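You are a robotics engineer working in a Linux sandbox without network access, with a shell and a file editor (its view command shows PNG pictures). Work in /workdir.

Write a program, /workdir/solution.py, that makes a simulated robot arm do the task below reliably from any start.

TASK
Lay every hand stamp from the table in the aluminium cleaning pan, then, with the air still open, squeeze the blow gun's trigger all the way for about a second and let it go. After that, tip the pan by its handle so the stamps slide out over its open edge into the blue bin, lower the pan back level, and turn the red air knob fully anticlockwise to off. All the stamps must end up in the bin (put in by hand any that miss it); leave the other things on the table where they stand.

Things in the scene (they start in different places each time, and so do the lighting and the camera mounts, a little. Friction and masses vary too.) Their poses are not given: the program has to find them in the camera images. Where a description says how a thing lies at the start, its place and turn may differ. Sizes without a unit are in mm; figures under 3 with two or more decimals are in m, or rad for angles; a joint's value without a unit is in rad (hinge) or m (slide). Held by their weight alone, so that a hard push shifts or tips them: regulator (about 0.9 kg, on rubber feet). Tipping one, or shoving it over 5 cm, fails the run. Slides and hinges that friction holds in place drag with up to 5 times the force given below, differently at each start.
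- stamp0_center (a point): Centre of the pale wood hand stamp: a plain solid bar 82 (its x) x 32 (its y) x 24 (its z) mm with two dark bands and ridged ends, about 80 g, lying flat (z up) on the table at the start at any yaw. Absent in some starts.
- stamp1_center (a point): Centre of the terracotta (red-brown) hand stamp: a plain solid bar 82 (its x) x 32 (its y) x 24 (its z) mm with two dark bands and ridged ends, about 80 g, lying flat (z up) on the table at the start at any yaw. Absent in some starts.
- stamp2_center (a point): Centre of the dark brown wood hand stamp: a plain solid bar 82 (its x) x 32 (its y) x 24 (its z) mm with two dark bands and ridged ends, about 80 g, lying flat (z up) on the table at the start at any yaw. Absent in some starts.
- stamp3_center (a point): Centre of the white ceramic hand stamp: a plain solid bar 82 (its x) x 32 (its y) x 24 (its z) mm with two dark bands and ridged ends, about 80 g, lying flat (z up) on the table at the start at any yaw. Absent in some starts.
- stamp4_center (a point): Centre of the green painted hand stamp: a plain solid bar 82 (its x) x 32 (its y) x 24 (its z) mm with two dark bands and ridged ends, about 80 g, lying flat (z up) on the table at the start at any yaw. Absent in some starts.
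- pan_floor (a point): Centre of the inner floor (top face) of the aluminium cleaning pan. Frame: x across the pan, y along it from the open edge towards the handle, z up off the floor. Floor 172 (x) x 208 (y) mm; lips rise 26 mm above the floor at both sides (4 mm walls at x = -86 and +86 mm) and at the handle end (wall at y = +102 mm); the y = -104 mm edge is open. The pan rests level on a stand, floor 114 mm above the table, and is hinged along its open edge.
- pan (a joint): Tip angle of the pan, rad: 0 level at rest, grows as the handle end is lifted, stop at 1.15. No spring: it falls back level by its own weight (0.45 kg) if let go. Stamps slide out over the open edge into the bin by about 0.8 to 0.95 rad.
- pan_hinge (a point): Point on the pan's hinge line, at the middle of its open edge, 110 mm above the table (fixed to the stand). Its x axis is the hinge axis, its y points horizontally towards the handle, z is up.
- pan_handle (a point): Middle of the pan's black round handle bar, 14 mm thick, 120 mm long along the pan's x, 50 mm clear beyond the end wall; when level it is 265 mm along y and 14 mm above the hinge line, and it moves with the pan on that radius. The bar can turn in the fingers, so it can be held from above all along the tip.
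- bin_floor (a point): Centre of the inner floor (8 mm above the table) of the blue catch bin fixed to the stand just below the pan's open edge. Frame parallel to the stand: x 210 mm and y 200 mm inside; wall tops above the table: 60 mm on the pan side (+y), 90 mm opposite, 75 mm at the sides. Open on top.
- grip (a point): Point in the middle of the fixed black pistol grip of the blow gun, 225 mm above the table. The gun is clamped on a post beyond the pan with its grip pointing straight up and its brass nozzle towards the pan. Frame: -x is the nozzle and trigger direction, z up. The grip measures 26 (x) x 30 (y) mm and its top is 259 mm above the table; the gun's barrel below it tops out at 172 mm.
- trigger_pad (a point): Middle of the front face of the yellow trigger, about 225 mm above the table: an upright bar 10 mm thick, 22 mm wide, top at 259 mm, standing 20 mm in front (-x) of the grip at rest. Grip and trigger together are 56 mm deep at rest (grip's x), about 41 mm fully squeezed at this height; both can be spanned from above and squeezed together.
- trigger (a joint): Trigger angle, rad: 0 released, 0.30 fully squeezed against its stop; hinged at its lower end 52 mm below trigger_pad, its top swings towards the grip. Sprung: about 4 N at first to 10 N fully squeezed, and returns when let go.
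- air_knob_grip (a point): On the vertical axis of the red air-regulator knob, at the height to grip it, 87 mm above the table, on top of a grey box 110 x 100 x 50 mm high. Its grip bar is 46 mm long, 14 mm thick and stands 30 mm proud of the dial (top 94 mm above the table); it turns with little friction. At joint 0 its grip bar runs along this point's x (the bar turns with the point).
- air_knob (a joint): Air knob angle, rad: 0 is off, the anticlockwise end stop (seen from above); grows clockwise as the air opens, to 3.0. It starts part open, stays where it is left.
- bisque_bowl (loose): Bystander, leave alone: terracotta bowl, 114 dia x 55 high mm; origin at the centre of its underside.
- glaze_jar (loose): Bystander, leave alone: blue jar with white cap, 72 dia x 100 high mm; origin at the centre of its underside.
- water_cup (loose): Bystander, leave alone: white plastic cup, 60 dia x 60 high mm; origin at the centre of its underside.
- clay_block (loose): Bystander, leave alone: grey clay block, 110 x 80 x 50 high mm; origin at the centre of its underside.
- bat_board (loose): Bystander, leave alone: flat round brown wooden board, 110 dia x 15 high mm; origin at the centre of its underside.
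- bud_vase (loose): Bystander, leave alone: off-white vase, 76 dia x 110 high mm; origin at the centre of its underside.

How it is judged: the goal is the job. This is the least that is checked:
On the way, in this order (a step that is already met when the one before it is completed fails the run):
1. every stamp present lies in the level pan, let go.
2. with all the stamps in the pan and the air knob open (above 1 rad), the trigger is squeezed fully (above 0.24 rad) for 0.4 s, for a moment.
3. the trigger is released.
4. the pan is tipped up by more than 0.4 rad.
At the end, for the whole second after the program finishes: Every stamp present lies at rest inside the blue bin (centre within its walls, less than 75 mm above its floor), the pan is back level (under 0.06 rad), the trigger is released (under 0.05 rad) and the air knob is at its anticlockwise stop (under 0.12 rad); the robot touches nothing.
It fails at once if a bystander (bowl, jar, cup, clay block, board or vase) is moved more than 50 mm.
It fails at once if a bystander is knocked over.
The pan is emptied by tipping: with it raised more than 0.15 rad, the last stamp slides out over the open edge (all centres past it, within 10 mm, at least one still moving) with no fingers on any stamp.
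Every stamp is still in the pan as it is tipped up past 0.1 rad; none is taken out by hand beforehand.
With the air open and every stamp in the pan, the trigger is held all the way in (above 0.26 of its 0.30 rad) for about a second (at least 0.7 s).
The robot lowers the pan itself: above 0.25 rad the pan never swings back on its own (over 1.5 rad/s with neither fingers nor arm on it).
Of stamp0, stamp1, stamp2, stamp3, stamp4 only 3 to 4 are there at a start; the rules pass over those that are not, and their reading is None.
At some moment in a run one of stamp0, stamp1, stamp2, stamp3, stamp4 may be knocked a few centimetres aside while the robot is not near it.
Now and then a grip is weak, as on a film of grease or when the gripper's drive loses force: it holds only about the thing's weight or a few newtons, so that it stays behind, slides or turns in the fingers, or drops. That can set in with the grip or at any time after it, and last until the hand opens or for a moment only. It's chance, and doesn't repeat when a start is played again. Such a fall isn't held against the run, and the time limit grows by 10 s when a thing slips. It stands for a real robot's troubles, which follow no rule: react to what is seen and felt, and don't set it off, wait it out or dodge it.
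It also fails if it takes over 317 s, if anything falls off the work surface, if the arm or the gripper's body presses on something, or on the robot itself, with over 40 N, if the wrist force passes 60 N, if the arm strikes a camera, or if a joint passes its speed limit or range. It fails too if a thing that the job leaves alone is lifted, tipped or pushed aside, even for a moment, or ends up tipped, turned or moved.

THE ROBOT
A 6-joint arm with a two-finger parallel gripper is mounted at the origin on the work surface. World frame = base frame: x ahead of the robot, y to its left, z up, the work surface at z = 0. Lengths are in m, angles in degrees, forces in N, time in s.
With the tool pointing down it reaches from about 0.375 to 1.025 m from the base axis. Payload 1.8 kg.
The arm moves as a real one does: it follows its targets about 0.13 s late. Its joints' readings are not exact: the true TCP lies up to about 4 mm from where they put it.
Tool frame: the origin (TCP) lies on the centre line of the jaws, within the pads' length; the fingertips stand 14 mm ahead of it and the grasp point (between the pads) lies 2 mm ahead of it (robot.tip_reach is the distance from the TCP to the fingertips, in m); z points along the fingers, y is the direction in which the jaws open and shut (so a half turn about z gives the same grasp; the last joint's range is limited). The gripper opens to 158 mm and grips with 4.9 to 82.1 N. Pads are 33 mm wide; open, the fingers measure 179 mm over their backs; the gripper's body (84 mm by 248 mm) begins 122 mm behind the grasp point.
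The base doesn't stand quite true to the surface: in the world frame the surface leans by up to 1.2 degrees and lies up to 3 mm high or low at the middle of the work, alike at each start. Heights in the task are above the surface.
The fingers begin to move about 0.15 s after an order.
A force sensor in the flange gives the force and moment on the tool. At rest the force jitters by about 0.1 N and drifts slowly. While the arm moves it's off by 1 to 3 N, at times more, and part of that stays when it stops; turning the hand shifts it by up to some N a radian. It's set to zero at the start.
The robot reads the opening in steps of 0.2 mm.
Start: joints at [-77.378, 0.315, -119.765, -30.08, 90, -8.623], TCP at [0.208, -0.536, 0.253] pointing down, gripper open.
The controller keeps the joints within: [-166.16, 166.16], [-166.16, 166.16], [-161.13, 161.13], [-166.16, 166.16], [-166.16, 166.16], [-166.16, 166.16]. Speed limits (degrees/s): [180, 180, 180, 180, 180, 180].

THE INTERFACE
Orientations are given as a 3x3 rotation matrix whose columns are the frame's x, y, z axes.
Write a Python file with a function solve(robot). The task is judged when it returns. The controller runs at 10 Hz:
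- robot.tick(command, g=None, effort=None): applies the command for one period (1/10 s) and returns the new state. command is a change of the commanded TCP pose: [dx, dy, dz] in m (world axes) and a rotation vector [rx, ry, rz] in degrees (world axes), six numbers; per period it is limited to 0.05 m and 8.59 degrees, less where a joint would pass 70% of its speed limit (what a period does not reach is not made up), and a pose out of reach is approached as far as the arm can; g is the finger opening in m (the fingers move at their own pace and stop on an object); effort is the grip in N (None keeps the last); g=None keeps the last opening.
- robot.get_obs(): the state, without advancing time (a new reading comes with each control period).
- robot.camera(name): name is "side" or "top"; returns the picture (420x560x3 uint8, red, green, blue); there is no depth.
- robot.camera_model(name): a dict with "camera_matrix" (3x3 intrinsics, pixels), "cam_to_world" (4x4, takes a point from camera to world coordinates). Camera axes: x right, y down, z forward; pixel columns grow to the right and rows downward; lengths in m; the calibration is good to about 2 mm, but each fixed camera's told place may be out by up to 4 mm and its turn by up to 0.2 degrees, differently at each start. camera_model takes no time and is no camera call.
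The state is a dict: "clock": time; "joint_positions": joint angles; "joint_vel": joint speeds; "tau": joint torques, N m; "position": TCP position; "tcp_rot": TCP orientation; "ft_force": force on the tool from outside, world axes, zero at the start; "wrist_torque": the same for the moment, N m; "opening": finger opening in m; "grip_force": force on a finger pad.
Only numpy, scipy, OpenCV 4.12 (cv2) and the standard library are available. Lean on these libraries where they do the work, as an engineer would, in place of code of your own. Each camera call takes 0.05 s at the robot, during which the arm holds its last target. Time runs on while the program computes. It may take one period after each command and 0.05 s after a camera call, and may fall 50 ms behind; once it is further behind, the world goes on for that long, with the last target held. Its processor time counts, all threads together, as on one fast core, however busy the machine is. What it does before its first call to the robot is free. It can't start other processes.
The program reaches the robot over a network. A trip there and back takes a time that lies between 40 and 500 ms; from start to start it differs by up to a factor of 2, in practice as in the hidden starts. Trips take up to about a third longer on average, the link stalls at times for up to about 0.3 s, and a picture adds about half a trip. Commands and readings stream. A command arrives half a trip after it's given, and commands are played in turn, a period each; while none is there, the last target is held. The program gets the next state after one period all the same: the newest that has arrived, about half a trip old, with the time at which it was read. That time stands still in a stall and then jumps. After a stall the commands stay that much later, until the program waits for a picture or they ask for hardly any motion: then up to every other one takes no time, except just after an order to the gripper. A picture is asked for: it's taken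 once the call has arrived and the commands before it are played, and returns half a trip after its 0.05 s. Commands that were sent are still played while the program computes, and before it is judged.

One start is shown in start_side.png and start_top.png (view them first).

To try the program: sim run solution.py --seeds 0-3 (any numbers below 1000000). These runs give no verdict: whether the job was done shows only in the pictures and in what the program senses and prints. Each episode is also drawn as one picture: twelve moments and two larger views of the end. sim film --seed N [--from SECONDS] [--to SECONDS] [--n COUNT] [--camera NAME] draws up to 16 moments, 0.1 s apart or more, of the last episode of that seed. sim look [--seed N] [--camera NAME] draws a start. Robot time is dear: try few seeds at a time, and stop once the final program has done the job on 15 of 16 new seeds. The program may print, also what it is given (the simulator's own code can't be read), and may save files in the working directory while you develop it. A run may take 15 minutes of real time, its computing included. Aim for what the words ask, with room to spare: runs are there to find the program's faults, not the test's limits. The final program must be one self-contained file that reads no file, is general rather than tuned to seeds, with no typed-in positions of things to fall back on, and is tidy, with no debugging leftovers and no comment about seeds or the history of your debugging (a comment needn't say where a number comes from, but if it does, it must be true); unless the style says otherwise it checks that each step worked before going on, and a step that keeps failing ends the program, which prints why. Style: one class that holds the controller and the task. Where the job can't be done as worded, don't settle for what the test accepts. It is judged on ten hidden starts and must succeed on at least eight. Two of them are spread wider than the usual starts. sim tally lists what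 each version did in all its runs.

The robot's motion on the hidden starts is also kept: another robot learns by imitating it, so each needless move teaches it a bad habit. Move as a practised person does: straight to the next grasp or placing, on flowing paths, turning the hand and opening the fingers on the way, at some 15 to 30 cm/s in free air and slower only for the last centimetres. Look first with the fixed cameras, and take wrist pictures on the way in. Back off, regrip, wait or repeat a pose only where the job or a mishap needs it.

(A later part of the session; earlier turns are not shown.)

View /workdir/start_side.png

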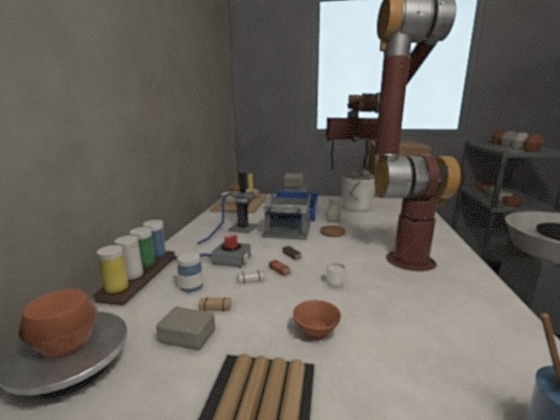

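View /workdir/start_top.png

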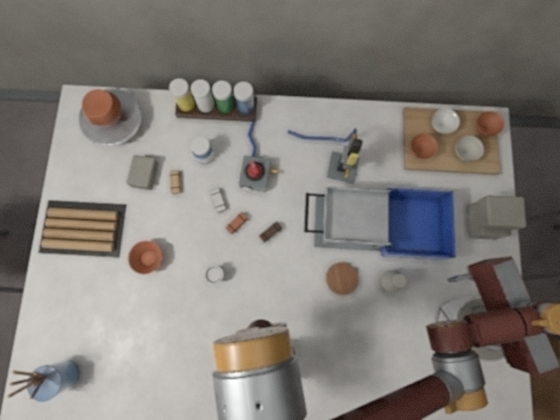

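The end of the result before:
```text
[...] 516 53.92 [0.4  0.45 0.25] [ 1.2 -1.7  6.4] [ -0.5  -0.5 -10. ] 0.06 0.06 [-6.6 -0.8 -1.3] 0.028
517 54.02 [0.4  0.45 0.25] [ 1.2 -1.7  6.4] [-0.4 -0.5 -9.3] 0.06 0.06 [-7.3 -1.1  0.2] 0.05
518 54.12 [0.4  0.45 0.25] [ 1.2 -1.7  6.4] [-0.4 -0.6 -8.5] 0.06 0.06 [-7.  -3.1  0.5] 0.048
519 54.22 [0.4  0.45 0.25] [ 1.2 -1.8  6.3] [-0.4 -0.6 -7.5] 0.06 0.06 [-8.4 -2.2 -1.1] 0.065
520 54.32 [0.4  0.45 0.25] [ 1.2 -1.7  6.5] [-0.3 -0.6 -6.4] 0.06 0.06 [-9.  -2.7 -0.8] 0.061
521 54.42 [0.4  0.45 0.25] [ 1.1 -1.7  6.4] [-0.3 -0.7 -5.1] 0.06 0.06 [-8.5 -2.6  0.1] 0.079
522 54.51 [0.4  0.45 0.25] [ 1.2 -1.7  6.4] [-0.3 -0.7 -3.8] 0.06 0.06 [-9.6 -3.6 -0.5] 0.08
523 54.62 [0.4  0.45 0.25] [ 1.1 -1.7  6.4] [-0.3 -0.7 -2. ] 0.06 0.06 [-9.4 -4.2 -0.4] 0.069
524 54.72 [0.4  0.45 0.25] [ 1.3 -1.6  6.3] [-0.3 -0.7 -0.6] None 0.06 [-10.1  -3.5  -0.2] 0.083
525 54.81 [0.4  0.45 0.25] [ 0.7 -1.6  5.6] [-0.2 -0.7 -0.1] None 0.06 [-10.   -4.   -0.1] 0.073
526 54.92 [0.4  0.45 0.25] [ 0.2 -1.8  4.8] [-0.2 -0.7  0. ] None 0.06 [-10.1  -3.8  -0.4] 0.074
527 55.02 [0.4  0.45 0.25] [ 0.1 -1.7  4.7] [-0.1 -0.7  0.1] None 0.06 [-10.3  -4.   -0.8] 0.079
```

View /tmp/a.png

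View /tmp/b.png

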